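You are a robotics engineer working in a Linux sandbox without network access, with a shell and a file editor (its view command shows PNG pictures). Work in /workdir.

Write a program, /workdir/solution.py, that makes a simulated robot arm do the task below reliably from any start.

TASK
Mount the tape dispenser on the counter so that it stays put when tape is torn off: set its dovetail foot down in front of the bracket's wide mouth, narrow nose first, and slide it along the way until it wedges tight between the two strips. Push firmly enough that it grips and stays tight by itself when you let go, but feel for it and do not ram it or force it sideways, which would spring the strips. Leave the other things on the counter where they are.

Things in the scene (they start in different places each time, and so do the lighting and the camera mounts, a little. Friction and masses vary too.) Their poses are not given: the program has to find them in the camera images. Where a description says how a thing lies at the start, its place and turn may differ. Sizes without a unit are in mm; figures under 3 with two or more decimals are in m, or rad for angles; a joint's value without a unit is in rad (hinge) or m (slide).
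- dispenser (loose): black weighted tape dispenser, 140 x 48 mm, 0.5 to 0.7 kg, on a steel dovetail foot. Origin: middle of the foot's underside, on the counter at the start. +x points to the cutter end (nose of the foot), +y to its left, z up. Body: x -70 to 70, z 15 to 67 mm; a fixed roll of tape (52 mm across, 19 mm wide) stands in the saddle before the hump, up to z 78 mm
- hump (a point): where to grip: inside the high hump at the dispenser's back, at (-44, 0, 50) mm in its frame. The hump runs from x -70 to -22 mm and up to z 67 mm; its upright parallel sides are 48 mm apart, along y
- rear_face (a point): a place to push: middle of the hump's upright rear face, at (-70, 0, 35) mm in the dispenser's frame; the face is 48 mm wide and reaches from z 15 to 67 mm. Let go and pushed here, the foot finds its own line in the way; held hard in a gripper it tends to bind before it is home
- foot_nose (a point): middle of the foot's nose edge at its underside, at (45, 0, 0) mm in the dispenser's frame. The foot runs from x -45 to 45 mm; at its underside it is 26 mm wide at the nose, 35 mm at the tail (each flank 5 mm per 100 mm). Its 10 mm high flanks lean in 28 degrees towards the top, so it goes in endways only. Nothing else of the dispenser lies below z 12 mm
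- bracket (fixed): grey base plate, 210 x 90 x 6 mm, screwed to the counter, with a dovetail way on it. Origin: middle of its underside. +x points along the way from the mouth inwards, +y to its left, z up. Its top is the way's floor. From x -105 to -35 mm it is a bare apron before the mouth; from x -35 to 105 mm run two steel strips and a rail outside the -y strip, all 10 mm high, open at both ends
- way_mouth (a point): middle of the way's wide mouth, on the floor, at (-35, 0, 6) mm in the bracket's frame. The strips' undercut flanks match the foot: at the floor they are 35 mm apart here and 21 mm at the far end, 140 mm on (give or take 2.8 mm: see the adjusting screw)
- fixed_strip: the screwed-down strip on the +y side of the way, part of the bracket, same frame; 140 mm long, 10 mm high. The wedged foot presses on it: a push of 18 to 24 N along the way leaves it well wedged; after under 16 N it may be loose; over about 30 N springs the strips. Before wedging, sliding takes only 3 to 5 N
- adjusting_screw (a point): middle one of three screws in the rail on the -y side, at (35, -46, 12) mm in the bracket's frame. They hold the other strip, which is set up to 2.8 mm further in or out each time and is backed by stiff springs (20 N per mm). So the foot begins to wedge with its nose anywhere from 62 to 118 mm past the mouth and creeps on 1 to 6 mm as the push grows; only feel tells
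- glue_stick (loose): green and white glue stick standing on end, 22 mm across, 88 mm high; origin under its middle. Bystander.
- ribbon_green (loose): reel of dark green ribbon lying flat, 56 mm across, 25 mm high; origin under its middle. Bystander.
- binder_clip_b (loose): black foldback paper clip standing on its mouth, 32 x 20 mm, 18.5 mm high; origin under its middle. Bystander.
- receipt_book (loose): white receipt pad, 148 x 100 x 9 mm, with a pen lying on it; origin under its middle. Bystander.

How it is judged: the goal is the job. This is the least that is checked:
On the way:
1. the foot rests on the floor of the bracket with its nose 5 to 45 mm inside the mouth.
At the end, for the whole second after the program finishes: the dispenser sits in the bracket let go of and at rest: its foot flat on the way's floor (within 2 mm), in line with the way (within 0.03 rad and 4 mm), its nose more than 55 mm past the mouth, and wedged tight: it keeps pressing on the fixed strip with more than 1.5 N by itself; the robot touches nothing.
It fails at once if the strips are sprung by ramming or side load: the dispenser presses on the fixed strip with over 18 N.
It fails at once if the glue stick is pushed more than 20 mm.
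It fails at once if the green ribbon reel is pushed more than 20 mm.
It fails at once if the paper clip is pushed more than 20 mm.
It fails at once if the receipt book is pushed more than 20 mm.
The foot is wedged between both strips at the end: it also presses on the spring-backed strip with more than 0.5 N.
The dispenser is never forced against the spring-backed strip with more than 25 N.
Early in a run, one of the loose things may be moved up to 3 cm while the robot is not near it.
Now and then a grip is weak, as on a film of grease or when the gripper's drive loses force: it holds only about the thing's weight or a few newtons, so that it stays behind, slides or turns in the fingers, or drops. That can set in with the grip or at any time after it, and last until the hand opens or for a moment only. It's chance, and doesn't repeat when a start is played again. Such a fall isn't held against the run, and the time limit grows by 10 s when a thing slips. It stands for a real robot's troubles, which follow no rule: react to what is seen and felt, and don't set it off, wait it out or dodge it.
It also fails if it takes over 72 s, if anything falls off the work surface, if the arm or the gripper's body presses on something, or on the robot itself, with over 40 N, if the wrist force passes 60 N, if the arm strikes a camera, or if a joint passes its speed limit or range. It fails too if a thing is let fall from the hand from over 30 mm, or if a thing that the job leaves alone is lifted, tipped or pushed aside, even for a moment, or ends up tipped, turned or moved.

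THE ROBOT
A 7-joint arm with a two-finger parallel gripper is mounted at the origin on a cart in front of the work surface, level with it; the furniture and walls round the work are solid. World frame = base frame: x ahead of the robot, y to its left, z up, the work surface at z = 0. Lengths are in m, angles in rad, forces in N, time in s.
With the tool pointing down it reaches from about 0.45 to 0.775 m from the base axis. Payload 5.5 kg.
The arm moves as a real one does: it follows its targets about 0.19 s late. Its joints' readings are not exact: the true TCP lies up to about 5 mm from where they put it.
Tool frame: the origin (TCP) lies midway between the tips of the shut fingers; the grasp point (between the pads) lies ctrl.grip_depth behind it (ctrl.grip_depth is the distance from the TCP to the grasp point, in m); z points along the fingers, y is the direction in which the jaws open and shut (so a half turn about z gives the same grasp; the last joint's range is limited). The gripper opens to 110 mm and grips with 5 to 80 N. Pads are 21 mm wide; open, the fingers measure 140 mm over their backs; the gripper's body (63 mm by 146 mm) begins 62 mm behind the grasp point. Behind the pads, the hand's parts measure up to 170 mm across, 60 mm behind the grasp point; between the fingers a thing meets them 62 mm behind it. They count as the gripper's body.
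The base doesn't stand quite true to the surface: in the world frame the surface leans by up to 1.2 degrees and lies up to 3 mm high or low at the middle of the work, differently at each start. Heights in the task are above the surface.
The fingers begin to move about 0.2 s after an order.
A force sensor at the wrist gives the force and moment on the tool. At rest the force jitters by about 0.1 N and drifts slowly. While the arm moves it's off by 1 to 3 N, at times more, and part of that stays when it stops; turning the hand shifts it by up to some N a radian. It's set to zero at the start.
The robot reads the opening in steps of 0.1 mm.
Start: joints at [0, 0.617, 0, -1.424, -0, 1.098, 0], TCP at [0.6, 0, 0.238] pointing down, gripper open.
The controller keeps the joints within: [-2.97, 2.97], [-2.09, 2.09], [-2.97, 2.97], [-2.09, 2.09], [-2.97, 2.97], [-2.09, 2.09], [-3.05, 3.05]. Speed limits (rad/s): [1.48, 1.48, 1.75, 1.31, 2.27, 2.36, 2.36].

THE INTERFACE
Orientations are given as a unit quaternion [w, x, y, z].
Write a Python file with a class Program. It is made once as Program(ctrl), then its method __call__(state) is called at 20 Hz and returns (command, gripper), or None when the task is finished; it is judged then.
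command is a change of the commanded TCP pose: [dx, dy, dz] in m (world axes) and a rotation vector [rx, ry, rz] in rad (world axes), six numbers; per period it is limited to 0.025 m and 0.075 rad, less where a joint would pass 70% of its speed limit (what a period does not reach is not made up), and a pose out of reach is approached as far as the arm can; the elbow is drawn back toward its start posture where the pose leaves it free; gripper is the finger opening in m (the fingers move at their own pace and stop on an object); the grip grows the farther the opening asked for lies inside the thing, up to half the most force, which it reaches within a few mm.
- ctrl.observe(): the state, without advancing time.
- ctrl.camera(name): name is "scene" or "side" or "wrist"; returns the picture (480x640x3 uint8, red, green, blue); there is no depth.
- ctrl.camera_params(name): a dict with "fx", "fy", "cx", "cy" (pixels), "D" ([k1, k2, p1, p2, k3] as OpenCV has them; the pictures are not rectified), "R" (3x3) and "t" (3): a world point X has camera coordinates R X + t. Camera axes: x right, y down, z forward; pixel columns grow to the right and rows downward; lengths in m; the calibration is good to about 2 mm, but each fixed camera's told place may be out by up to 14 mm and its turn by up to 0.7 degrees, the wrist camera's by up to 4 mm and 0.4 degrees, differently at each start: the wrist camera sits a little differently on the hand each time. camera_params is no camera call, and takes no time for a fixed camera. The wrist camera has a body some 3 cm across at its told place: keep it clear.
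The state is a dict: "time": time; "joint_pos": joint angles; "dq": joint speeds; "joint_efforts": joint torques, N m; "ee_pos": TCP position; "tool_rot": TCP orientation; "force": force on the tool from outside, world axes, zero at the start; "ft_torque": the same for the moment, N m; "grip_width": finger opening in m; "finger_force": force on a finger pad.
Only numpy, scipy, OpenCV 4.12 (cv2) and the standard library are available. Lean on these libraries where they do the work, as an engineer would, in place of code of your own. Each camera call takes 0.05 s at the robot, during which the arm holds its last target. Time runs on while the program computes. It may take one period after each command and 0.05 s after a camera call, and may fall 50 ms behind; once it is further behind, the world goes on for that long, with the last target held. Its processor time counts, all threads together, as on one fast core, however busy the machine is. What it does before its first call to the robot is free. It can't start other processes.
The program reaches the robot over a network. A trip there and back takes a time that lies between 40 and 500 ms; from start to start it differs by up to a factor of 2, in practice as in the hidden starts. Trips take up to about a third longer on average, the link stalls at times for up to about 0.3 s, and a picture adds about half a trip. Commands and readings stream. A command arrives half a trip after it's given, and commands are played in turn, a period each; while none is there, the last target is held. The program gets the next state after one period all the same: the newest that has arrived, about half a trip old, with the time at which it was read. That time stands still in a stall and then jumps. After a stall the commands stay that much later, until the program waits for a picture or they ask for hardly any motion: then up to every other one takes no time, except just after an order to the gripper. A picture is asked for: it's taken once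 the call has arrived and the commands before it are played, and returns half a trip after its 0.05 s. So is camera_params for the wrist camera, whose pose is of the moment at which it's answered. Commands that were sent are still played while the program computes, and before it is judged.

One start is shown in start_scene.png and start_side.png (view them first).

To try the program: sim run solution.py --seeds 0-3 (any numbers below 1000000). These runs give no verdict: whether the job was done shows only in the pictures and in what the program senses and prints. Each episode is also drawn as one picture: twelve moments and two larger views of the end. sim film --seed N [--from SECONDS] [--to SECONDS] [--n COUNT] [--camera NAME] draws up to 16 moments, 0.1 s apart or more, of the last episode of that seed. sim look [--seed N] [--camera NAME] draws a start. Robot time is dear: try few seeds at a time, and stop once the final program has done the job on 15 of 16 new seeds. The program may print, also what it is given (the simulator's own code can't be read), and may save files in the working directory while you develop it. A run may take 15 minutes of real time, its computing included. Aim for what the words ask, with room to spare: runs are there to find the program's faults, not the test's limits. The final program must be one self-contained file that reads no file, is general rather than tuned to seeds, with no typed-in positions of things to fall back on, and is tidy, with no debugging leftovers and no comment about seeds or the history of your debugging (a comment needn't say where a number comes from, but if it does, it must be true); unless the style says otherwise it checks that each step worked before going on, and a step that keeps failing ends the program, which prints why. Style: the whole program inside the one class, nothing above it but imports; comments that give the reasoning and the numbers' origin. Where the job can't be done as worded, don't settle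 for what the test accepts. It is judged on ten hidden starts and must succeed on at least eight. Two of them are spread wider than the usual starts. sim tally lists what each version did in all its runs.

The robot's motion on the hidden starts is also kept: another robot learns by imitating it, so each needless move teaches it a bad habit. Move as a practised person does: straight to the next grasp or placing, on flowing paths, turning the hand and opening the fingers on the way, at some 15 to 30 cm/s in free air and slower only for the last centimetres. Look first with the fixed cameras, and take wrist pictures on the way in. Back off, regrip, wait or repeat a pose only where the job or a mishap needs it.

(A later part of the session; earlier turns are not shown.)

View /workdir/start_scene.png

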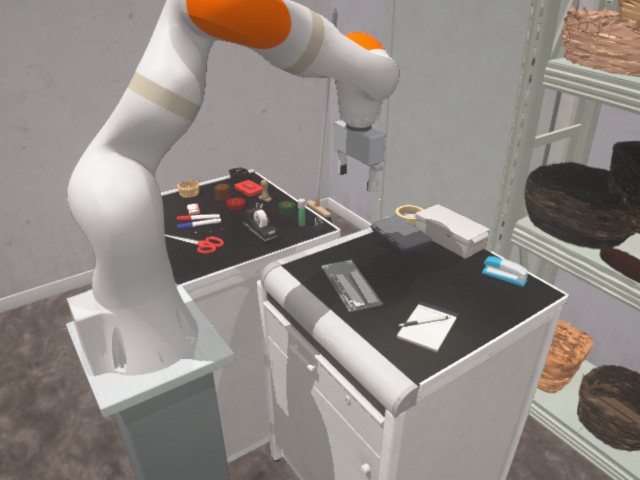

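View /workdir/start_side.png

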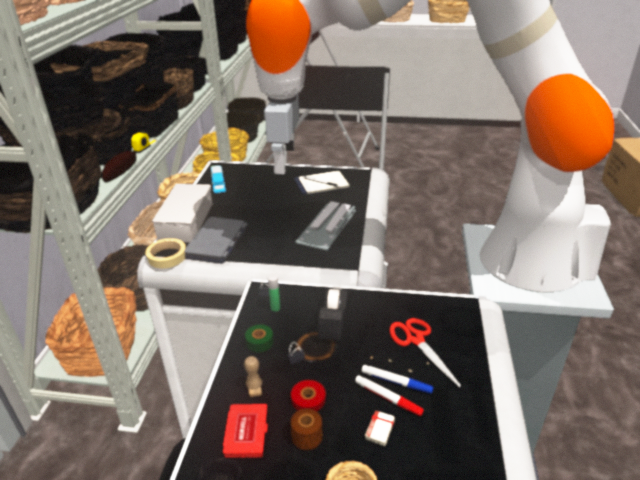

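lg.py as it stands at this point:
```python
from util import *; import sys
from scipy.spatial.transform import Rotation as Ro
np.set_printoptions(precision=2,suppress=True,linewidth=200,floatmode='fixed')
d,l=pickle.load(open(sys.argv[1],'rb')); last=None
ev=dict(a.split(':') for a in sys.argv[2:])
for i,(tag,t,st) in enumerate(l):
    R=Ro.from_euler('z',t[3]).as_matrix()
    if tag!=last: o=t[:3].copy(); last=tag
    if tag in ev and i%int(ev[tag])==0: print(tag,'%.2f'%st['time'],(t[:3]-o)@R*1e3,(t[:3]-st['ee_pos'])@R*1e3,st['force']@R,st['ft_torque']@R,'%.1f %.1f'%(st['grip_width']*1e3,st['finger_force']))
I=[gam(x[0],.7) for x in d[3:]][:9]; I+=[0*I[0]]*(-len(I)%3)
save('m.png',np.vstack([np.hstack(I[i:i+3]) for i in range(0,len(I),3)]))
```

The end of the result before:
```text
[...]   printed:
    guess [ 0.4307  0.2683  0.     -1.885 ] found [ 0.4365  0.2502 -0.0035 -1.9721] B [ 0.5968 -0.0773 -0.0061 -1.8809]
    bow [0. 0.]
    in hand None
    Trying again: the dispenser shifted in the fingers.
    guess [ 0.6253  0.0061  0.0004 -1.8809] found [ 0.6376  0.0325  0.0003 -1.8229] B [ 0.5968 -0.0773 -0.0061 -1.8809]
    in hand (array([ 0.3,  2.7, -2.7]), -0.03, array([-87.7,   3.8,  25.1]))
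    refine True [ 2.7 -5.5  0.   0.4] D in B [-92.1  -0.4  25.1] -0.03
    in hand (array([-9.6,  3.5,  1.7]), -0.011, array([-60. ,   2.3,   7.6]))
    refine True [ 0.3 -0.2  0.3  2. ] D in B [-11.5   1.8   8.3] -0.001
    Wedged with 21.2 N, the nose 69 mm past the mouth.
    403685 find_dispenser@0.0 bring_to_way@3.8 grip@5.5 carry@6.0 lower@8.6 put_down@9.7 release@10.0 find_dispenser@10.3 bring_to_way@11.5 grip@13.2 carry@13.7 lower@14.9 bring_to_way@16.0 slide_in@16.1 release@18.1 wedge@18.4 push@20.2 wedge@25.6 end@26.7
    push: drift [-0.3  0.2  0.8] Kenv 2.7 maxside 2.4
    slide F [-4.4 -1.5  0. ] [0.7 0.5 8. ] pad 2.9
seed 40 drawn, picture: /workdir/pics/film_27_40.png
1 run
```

```bash
cd /workdir; python3 lg.py data/r412099.pkl carry:2 lower:3 slide_in:4; cp m.png m2.png; echo; python3 lg.py data/r403685.pkl carry:2 lower:3 slide_in:4
```

View /workdir/m2.png

View /workdir/m.png

```text
carry 5.60 [-0.00  0.00  2.44] [ 0.13 -0.22  3.14] [ 1.40 -0.40  8.26] [-0.06  0.13 -0.02] 48.0 39.4
carry 5.70 [-0.00  0.00  8.35] [ 0.11 -0.26  9.02] [ 1.51 -0.43  8.72] [-0.09  0.14 -0.02] 48.0 39.4
carry 5.79 [-0.00  0.00 14.26] [ 0.06 -0.12 14.71] [ 3.21  1.15 -3.88] [ 0.28 -0.19  0.07] 48.0 39.4
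carry 5.88 [-0.00  0.00 20.34] [ 0.01  0.15 19.27] [ 2.39 -0.58 -6.74] [0.01 0.14 0.00] 47.9 39.4
carry 5.97 [-0.00  0.00 30.72] [ 0.05  0.25 26.36] [ 1.96 -0.91 -6.69] [0.01 0.14 0.01] 47.9 39.5
carry 6.10 [ 0.47  0.04 38.37] [ 0.56  0.25 27.60] [ 1.97  0.18 -6.78] [0.01 0.14 0.01] 47.9 39.5
carry 6.20 [ 6.45  0.61 41.81] [ 6.51  0.75 24.97] [ 2.82 -0.23 -7.13] [0.01 0.14 0.00] 47.9 39.5
carry 6.30 [19.92  2.21 42.11] [19.95  2.35 17.08] [ 2.75 -0.46 -6.38] [0.01 0.14 0.00] 47.9 39.5
carry 6.39 [40.05  5.45 42.11] [39.61  5.46  9.76] [ 1.04 -0.02 -5.63] [-0.00  0.22  0.00] 47.9 39.5
carry 6.50 [65.99 11.15 42.11] [61.66 10.41  3.92] [ 0.10 -0.47 -5.96] [-0.02  0.30  0.01] 47.9 39.5
carry 6.60 [92.61 18.85 42.11] [78.79 16.01  1.52] [ 0.08 -1.20 -5.37] [-0.03  0.31  0.01] 47.9 39.5
carry 6.69 [118.76  28.35  42.10] [90.78 21.52  0.67] [-0.35 -0.47 -6.47] [-0.05  0.31  0.01] 47.9 39.5
carry 6.79 [144.34  39.61  42.10] [95.60 25.89  0.35] [ 1.39 -0.75 -6.52] [-0.02  0.23  0.01] 47.9 39.5
carry 6.90 [169.28  52.61  42.10] [94.70 28.90  0.21] [ 2.27  0.08 -7.01] [-0.01  0.17  0.01] 47.9 39.5
carry 6.99 [193.47  67.31  42.10] [96.52 32.90  0.15] [ 1.90 -1.18 -6.63] [-0.00  0.15  0.01] 47.9 39.5
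carry 7.10 [216.85  83.68  42.10] [93.52 35.40  0.19] [ 2.05  0.00 -6.24] [-0.00  0.14  0.01] 47.9 39.5
carry 7.19 [239.31 101.68  42.09] [94.51 39.39  0.17] [ 1.47  0.87 -5.43] [-0.00  0.14  0.01] 47.9 39.5
carry 7.30 [260.78 121.27  42.09] [91.12 41.57  0.16] [ 3.16  0.09 -5.43] [-0.00  0.14  0.01] 47.9 39.5
carry 7.38 [281.18 142.40  42.09] [93.80 46.67  0.20] [ 1.46  0.23 -5.75] [0.01 0.15 0.01] 47.9 39.5
carry 7.50 [300.44 165.02  42.09] [88.18 47.56  0.18] [ 1.47  0.35 -5.94] [-0.01  0.15  0.01] 47.9 39.5
carry 7.59 [318.46 189.07  42.09] [88.52 51.68  0.24] [ 3.07  1.48 -6.37] [0.00 0.14 0.02] 47.9 39.5
carry 7.70 [333.86 212.35  42.08] [83.02 51.91  0.25] [ 3.21 -0.30 -5.74] [0.00 0.14 0.01] 47.9 39.5
carry 7.79 [344.45 230.18  41.77] [76.27 50.03 -0.09] [ 3.12  0.69 -6.86] [0.00 0.15 0.02] 47.9 39.5
carry 7.88 [350.48 241.13  37.75] [63.95 43.04 -4.08] [ 3.15  0.99 -6.36] [0.02 0.13 0.01] 47.9 39.5
carry 8.00 [352.74 245.40  30.46] [ 42.14  28.49 -11.33] [ 3.75  1.94 -4.15] [0.09 0.04 0.02] 47.9 39.5
carry 8.10 [352.90 245.71  27.08] [ 24.55  16.55 -14.30] [ 4.33  0.99 -5.28] [0.11 0.00 0.02] 47.9 39.5
carry 8.19 [352.90 245.71  27.08] [ 12.71   8.55 -12.22] [ 5.60  1.06 -4.01] [ 0.13 -0.02  0.02] 47.9 39.5
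carry 8.29 [352.90 245.71  27.08] [ 5.13  3.57 -7.26] [ 4.26  0.59 -5.49] [0.10 0.01 0.02] 47.9 39.5
carry 8.40 [352.90 245.71  27.08] [ 1.72  1.44 -2.54] [ 3.88  0.59 -6.83] [0.05 0.10 0.02] 47.9 39.5
lower 8.45 [0.00 0.00 0.00] [ 0.33  0.59 -1.63] [  5.53   3.41 -10.01] [0.52 0.15 0.10] 47.2 40.0
lower 8.82 [-1.68 -1.03 -3.76] [-2.24 -1.18 -3.75] [ 3.09 -0.06 -6.01] [0.03 0.13 0.02] 47.2 40.0
lower 8.89 [-2.31 -1.41 -8.04] [-2.83 -1.53 -7.98] [ 3.24  0.19 -5.69] [0.04 0.11 0.01] 47.2 40.0
lower 9.13 [ -2.63  -1.60 -12.36] [-1.40 -0.77 -9.75] [ 2.53 -1.02 -0.17] [-0.20  0.11  0.00] 47.6 0.5
lower 9.28 [ -2.79  -1.70 -16.70] [ -1.17  -0.73 -13.13] [3.34 0.26 0.43] [-0.03 -0.05  0.02] 47.6 0.0
lower 9.43 [ -2.84  -1.73 -21.05] [ -0.77  -0.47 -14.96] [3.13 0.42 0.32] [-0.01 -0.04  0.02] 47.6 0.1
slide_in 9.63 [ 3.00 -0.03  0.00] [  4.23  -0.25 -10.52] [3.04 0.41 1.02] [0.10 0.01 0.02] 47.6 0.9
slide_in 9.82 [ 5.37 -0.05  0.00] [ 6.89 -0.25 -5.09] [2.69 1.73 2.90] [0.25 0.12 0.02] 47.6 1.9
slide_in 10.04 [ 6.28 -0.06  0.01] [ 6.40 -0.27 -0.85] [1.26 1.74 3.08] [0.35 0.27 0.03] 47.6 2.5
slide_in 10.24 [ 9.91 -0.10  0.01] [ 6.11 -0.14 -0.12] [-0.60  0.56  0.68] [0.14 0.62 0.03] 47.6 2.5
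slide_in 10.43 [11.68 -0.12  0.01] [ 6.68 -0.09 -0.01] [-0.02  0.52  0.06] [0.09 0.60 0.03] 47.6 2.3
slide_in 10.63 [13.64 -0.14  0.01] [6.35 0.01 0.07] [ 0.01 -0.30 -0.12] [-0.04  0.57  0.00] 47.6 2.1
slide_in 10.82 [18.12 -0.19  0.01] [ 8.11 -0.01  0.05] [ 0.04 -0.25  0.25] [-0.11  0.55 -0.00] 47.6 2.1
slide_in 11.04 [24.11 -0.27  0.01] [12.16 -0.07  0.02] [ 0.08 -0.44  0.03] [-0.12  0.60  0.00] 47.6 2.2
slide_in 11.24 [27.77 -0.32  0.01] [13.05 -0.10  0.06] [ 0.14  0.08 -0.76] [0.04 0.56 0.03] 47.6 2.3
slide_in 11.43 [32.37 -0.37  0.01] [12.78 -0.11  0.06] [ 0.87  0.11 -1.31] [0.04 0.46 0.03] 47.6 2.3
slide_in 11.63 [36.50 -0.41  0.01] [11.59 -0.02  0.11] [ 0.83  0.39 -1.89] [0.03 0.40 0.03] 47.6 2.3
slide_in 11.83 [36.50 -0.41  0.01] [7.54 0.02 0.13] [ 1.25  0.24 -1.97] [0.03 0.39 0.03] 47.6 2.3

carry 6.09 [-0.00  0.00  2.41] [0.08 0.10 3.12] [ 0.78 -2.31  6.29] [-0.56 -0.10  0.06] 47.6 39.4
carry 6.17 [-0.00  0.00  8.28] [0.06 0.16 9.03] [ 0.79 -2.44  6.65] [-0.60 -0.12  0.08] 47.6 39.4
carry 6.28 [-0.00  0.00 14.16] [ 0.08  0.13 14.85] [ 0.32 -1.82  2.14] [-0.45 -0.00  0.06] 47.6 39.4
carry 6.39 [-0.00  0.00 20.16] [-0.15  0.17 19.68] [ 0.19  0.86 -6.53] [-0.01  0.05  0.01] 47.6 39.3
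carry 6.48 [-0.00  0.00 30.51] [-0.16  0.14 26.92] [ 0.51  0.60 -6.30] [-0.03  0.05  0.01] 47.6 39.3
carry 6.58 [ 0.27  0.47 38.88] [ 0.12  0.62 30.45] [ 0.19 -0.13 -5.97] [-0.02  0.04  0.01] 47.6 39.3
carry 6.69 [ 2.97  5.19 41.99] [ 2.85  5.25 27.85] [ 0.63  0.13 -5.84] [-0.01  0.05  0.01] 47.6 39.3
carry 6.79 [ 9.22 15.98 41.96] [ 9.09 16.13 21.21] [ 1.08  0.86 -6.22] [-0.02  0.05  0.01] 47.6 39.3
carry 6.89 [19.00 32.48 41.79] [18.87 32.47 12.43] [ 0.77 -0.37 -5.77] [-0.05  0.07  0.01] 47.6 39.3
carry 6.99 [32.36 54.37 41.57] [31.46 52.84  5.33] [ 0.37 -0.79 -5.12] [-0.13  0.12  0.00] 47.6 39.3
carry 7.09 [47.02 77.54 41.33] [42.98 70.81  1.55] [-0.60 -1.20 -4.75] [-0.16  0.13  0.00] 47.6 39.3
carry 7.19 [ 62.05 100.48  41.09] [51.68 83.59  0.03] [ 0.45 -2.45 -5.62] [-0.17  0.14  0.00] 47.6 39.3
carry 7.28 [ 77.47 123.18  40.86] [58.24 92.18 -0.53] [-1.55 -2.78 -5.21] [-0.15  0.12  0.00] 47.6 39.3
carry 7.38 [ 93.25 145.63  40.62] [61.40 95.11 -0.72] [-1.11 -0.53 -5.27] [-0.08  0.08  0.01] 47.6 39.3
carry 7.49 [109.41 167.82  40.38] [61.90 93.92 -0.79] [ 0.69  0.31 -5.76] [-0.04  0.05  0.00] 47.6 39.3
carry 7.56 [125.94 189.77  40.14] [ 67.96 101.27  -0.90] [-0.36  1.02 -5.93] [-0.03  0.05  0.00] 47.6 39.3
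carry 7.67 [142.71 211.29  39.91] [66.35 96.97 -0.85] [-0.52  1.05 -6.53] [-0.02  0.04  0.02] 47.6 39.3
carry 7.79 [156.79 228.82  39.71] [61.64 88.69 -0.75] [-0.21 -0.16 -6.17] [-0.02  0.05  0.01] 47.6 39.3
carry 7.89 [166.80 241.00  39.44] [55.41 78.80 -0.78] [-0.12 -0.35 -5.19] [-0.01  0.05  0.01] 47.6 39.3
carry 7.99 [172.46 247.78  35.57] [45.07 63.43 -4.39] [ 0.56  1.46 -5.45] [0.01 0.03 0.00] 47.6 39.3
carry 8.07 [174.67 250.42  27.82] [ 35.71  49.92 -12.02] [ 1.61  0.93 -5.48] [ 0.07 -0.00  0.00] 47.6 39.3
carry 8.18 [174.81 250.58  24.47] [ 20.47  28.52 -15.07] [ 1.98  1.90 -6.13] [ 0.12 -0.04  0.00] 47.6 39.3
carry 8.29 [174.81 250.58  24.47] [ 10.17  14.18 -13.82] [ 1.53  1.47 -4.57] [ 0.13 -0.05  0.01] 47.6 39.3
carry 8.39 [174.81 250.58  24.47] [ 4.37  6.13 -9.75] [ 1.35  1.41 -5.34] [ 0.12 -0.04  0.01] 47.6 39.3
carry 8.46 [174.81 250.58  24.47] [ 2.24  3.28 -6.12] [ 0.47  0.65 -6.60] [ 0.06 -0.02  0.00] 47.6 39.3
lower 8.57 [0.00 0.00 0.00] [ 0.54  1.16 -2.64] [ 0.53  0.30 -6.49] [ 0.01  0.03 -0.00] 47.6 39.3
lower 9.07 [ 0.00  0.00 -4.37] [-0.09  0.15 -4.99] [ 0.39  0.22 -6.04] [-0.01  0.04  0.01] 47.6 39.3
lower 9.22 [ 0.00  0.00 -8.73] [-0.02  0.13 -9.10] [ 0.48  0.19 -5.21] [-0.02  0.04  0.01] 47.6 39.3
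lower 9.38 [  0.00   0.00 -13.10] [ -0.06   0.15 -10.90] [ 0.72  0.02 -5.51] [-0.02  0.05  0.00] 47.9 17.1
lower 9.53 [  0.00   0.00 -17.46] [  0.06  -0.02 -11.63] [0.55 0.14 0.23] [-0.00  0.01  0.00] 47.6 0.0
lower 9.63 [  0.00   0.00 -21.19] [  0.01  -0.02 -12.38] [0.40 0.28 0.18] [0.01 0.00 0.00] 47.6 0.0
carry 13.80 [0.00 0.00 2.33] [ 0.07 -0.14  2.97] [0.18 1.28 1.37] [0.28 0.06 0.07] 47.6 39.5
carry 13.89 [0.00 0.00 8.02] [ 0.08 -0.20  8.61] [0.11 1.08 1.88] [0.25 0.05 0.06] 47.6 39.5
carry 14.00 [-0.00  0.00 13.71] [ 0.09 -0.18 14.33] [0.29 1.09 1.54] [0.25 0.04 0.07] 47.6 39.5
carry 14.10 [ 0.09 -0.01 17.87] [ 0.03 -0.04 17.87] [ 1.05  0.42 -5.27] [0.06 0.00 0.01] 47.6 39.4
carry 14.19 [ 5.01 -0.59 19.65] [ 4.94 -0.36 17.10] [ 0.89  0.53 -7.04] [-0.02  0.21  0.00] 47.6 39.5
carry 14.27 [16.41 -1.54 20.56] [16.34 -1.32 14.64] [ 0.52  0.51 -6.30] [-0.02  0.19 -0.00] 47.6 39.5
carry 14.39 [25.84 -1.93 20.74] [25.75 -1.79  8.48] [ 0.03  0.01 -5.49] [-0.02  0.20  0.00] 47.6 39.5
carry 14.50 [29.00 -1.98 20.75] [27.61 -1.75  4.40] [-1.26  0.58 -5.61] [-0.02  0.31  0.01] 47.6 39.5
carry 14.58 [29.00 -1.98 20.75] [23.48 -1.43  2.43] [-0.85  0.74 -6.02] [-0.02  0.31  0.01] 47.6 39.5
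carry 14.69 [29.00 -1.98 20.75] [14.00 -0.88  1.04] [ 0.96  1.22 -5.79] [-0.02  0.15  0.00] 47.6 39.5
carry 14.78 [29.00 -1.98 20.75] [ 6.74 -0.39  0.53] [ 1.44  0.37 -5.97] [-0.03  0.06 -0.00] 47.6 39.5
lower 15.24 [ 0.48  0.17 -1.40] [ 0.76  0.45 -1.97] [ 0.33  0.30 -5.91] [-0.02  0.18  0.00] 47.6 39.5
lower 15.42 [ 1.76  0.61 -5.66] [ 2.04  0.89 -6.24] [ 0.26  0.27 -5.96] [-0.01  0.17  0.00] 47.6 39.5
lower 15.57 [  2.75   0.95 -10.01] [ 2.70  1.09 -9.65] [ 0.39  0.20 -5.49] [-0.02  0.19  0.00] 47.6 39.5
lower 15.68 [  3.43   1.17 -14.42] [  2.59   1.05 -11.78] [ 0.45  0.47 -5.74] [-0.01  0.19  0.00] 47.6 39.5
lower 15.87 [  3.77   1.28 -18.87] [  1.62   0.72 -11.36] [ 0.54  0.20 -5.90] [-0.01  0.18 -0.00] 47.6 39.5
slide_in 16.12 [ 1.50 -0.02  0.00] [ 3.44  0.14 -6.63] [0.14 0.34 0.49] [-0.07  0.01  0.01] 47.6 0.2
slide_in 16.32 [ 5.11 -0.08  0.00] [ 6.63 -0.03 -1.54] [-0.07 -0.93  1.05] [-0.21  0.06 -0.00] 47.6 0.8
slide_in 16.51 [ 7.45 -0.11  0.00] [ 6.25 -0.00 -0.23] [-1.43 -0.70  0.14] [-0.20  0.27 -0.01] 47.6 1.0
slide_in 16.71 [10.75 -0.16  0.00] [ 6.26 -0.05 -0.04] [-1.27 -0.26 -0.15] [-0.16  0.23 -0.00] 47.6 0.8
slide_in 16.90 [13.22 -0.20  0.00] [ 6.46 -0.02 -0.01] [-3.47 -1.11  0.14] [-0.29  0.64 -0.04] 47.6 2.6
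slide_in 17.12 [16.88 -0.25  0.00] [ 6.77 -0.08 -0.05] [-3.10  0.41 -0.08] [-0.10  0.66  0.00] 47.6 2.6
slide_in 17.31 [22.88 -0.34  0.00] [10.27 -0.20 -0.10] [-3.25  0.38  0.61] [-0.02  0.67 -0.00] 47.6 2.6
slide_in 17.50 [28.57 -0.43  0.00] [12.62 -0.24 -0.12] [-3.67  0.11  0.83] [-0.04  0.69 -0.01] 47.6 2.7
slide_in 17.71 [34.27 -0.51  0.00] [12.53 -0.26 -0.09] [-3.07  0.47  0.65] [-0.03  0.71 -0.01] 47.6 2.8
slide_in 17.92 [36.50 -0.55  0.00] [ 8.86 -0.19 -0.11] [-3.37  0.45  1.16] [-0.02  0.73  0.00] 47.6 2.9
```

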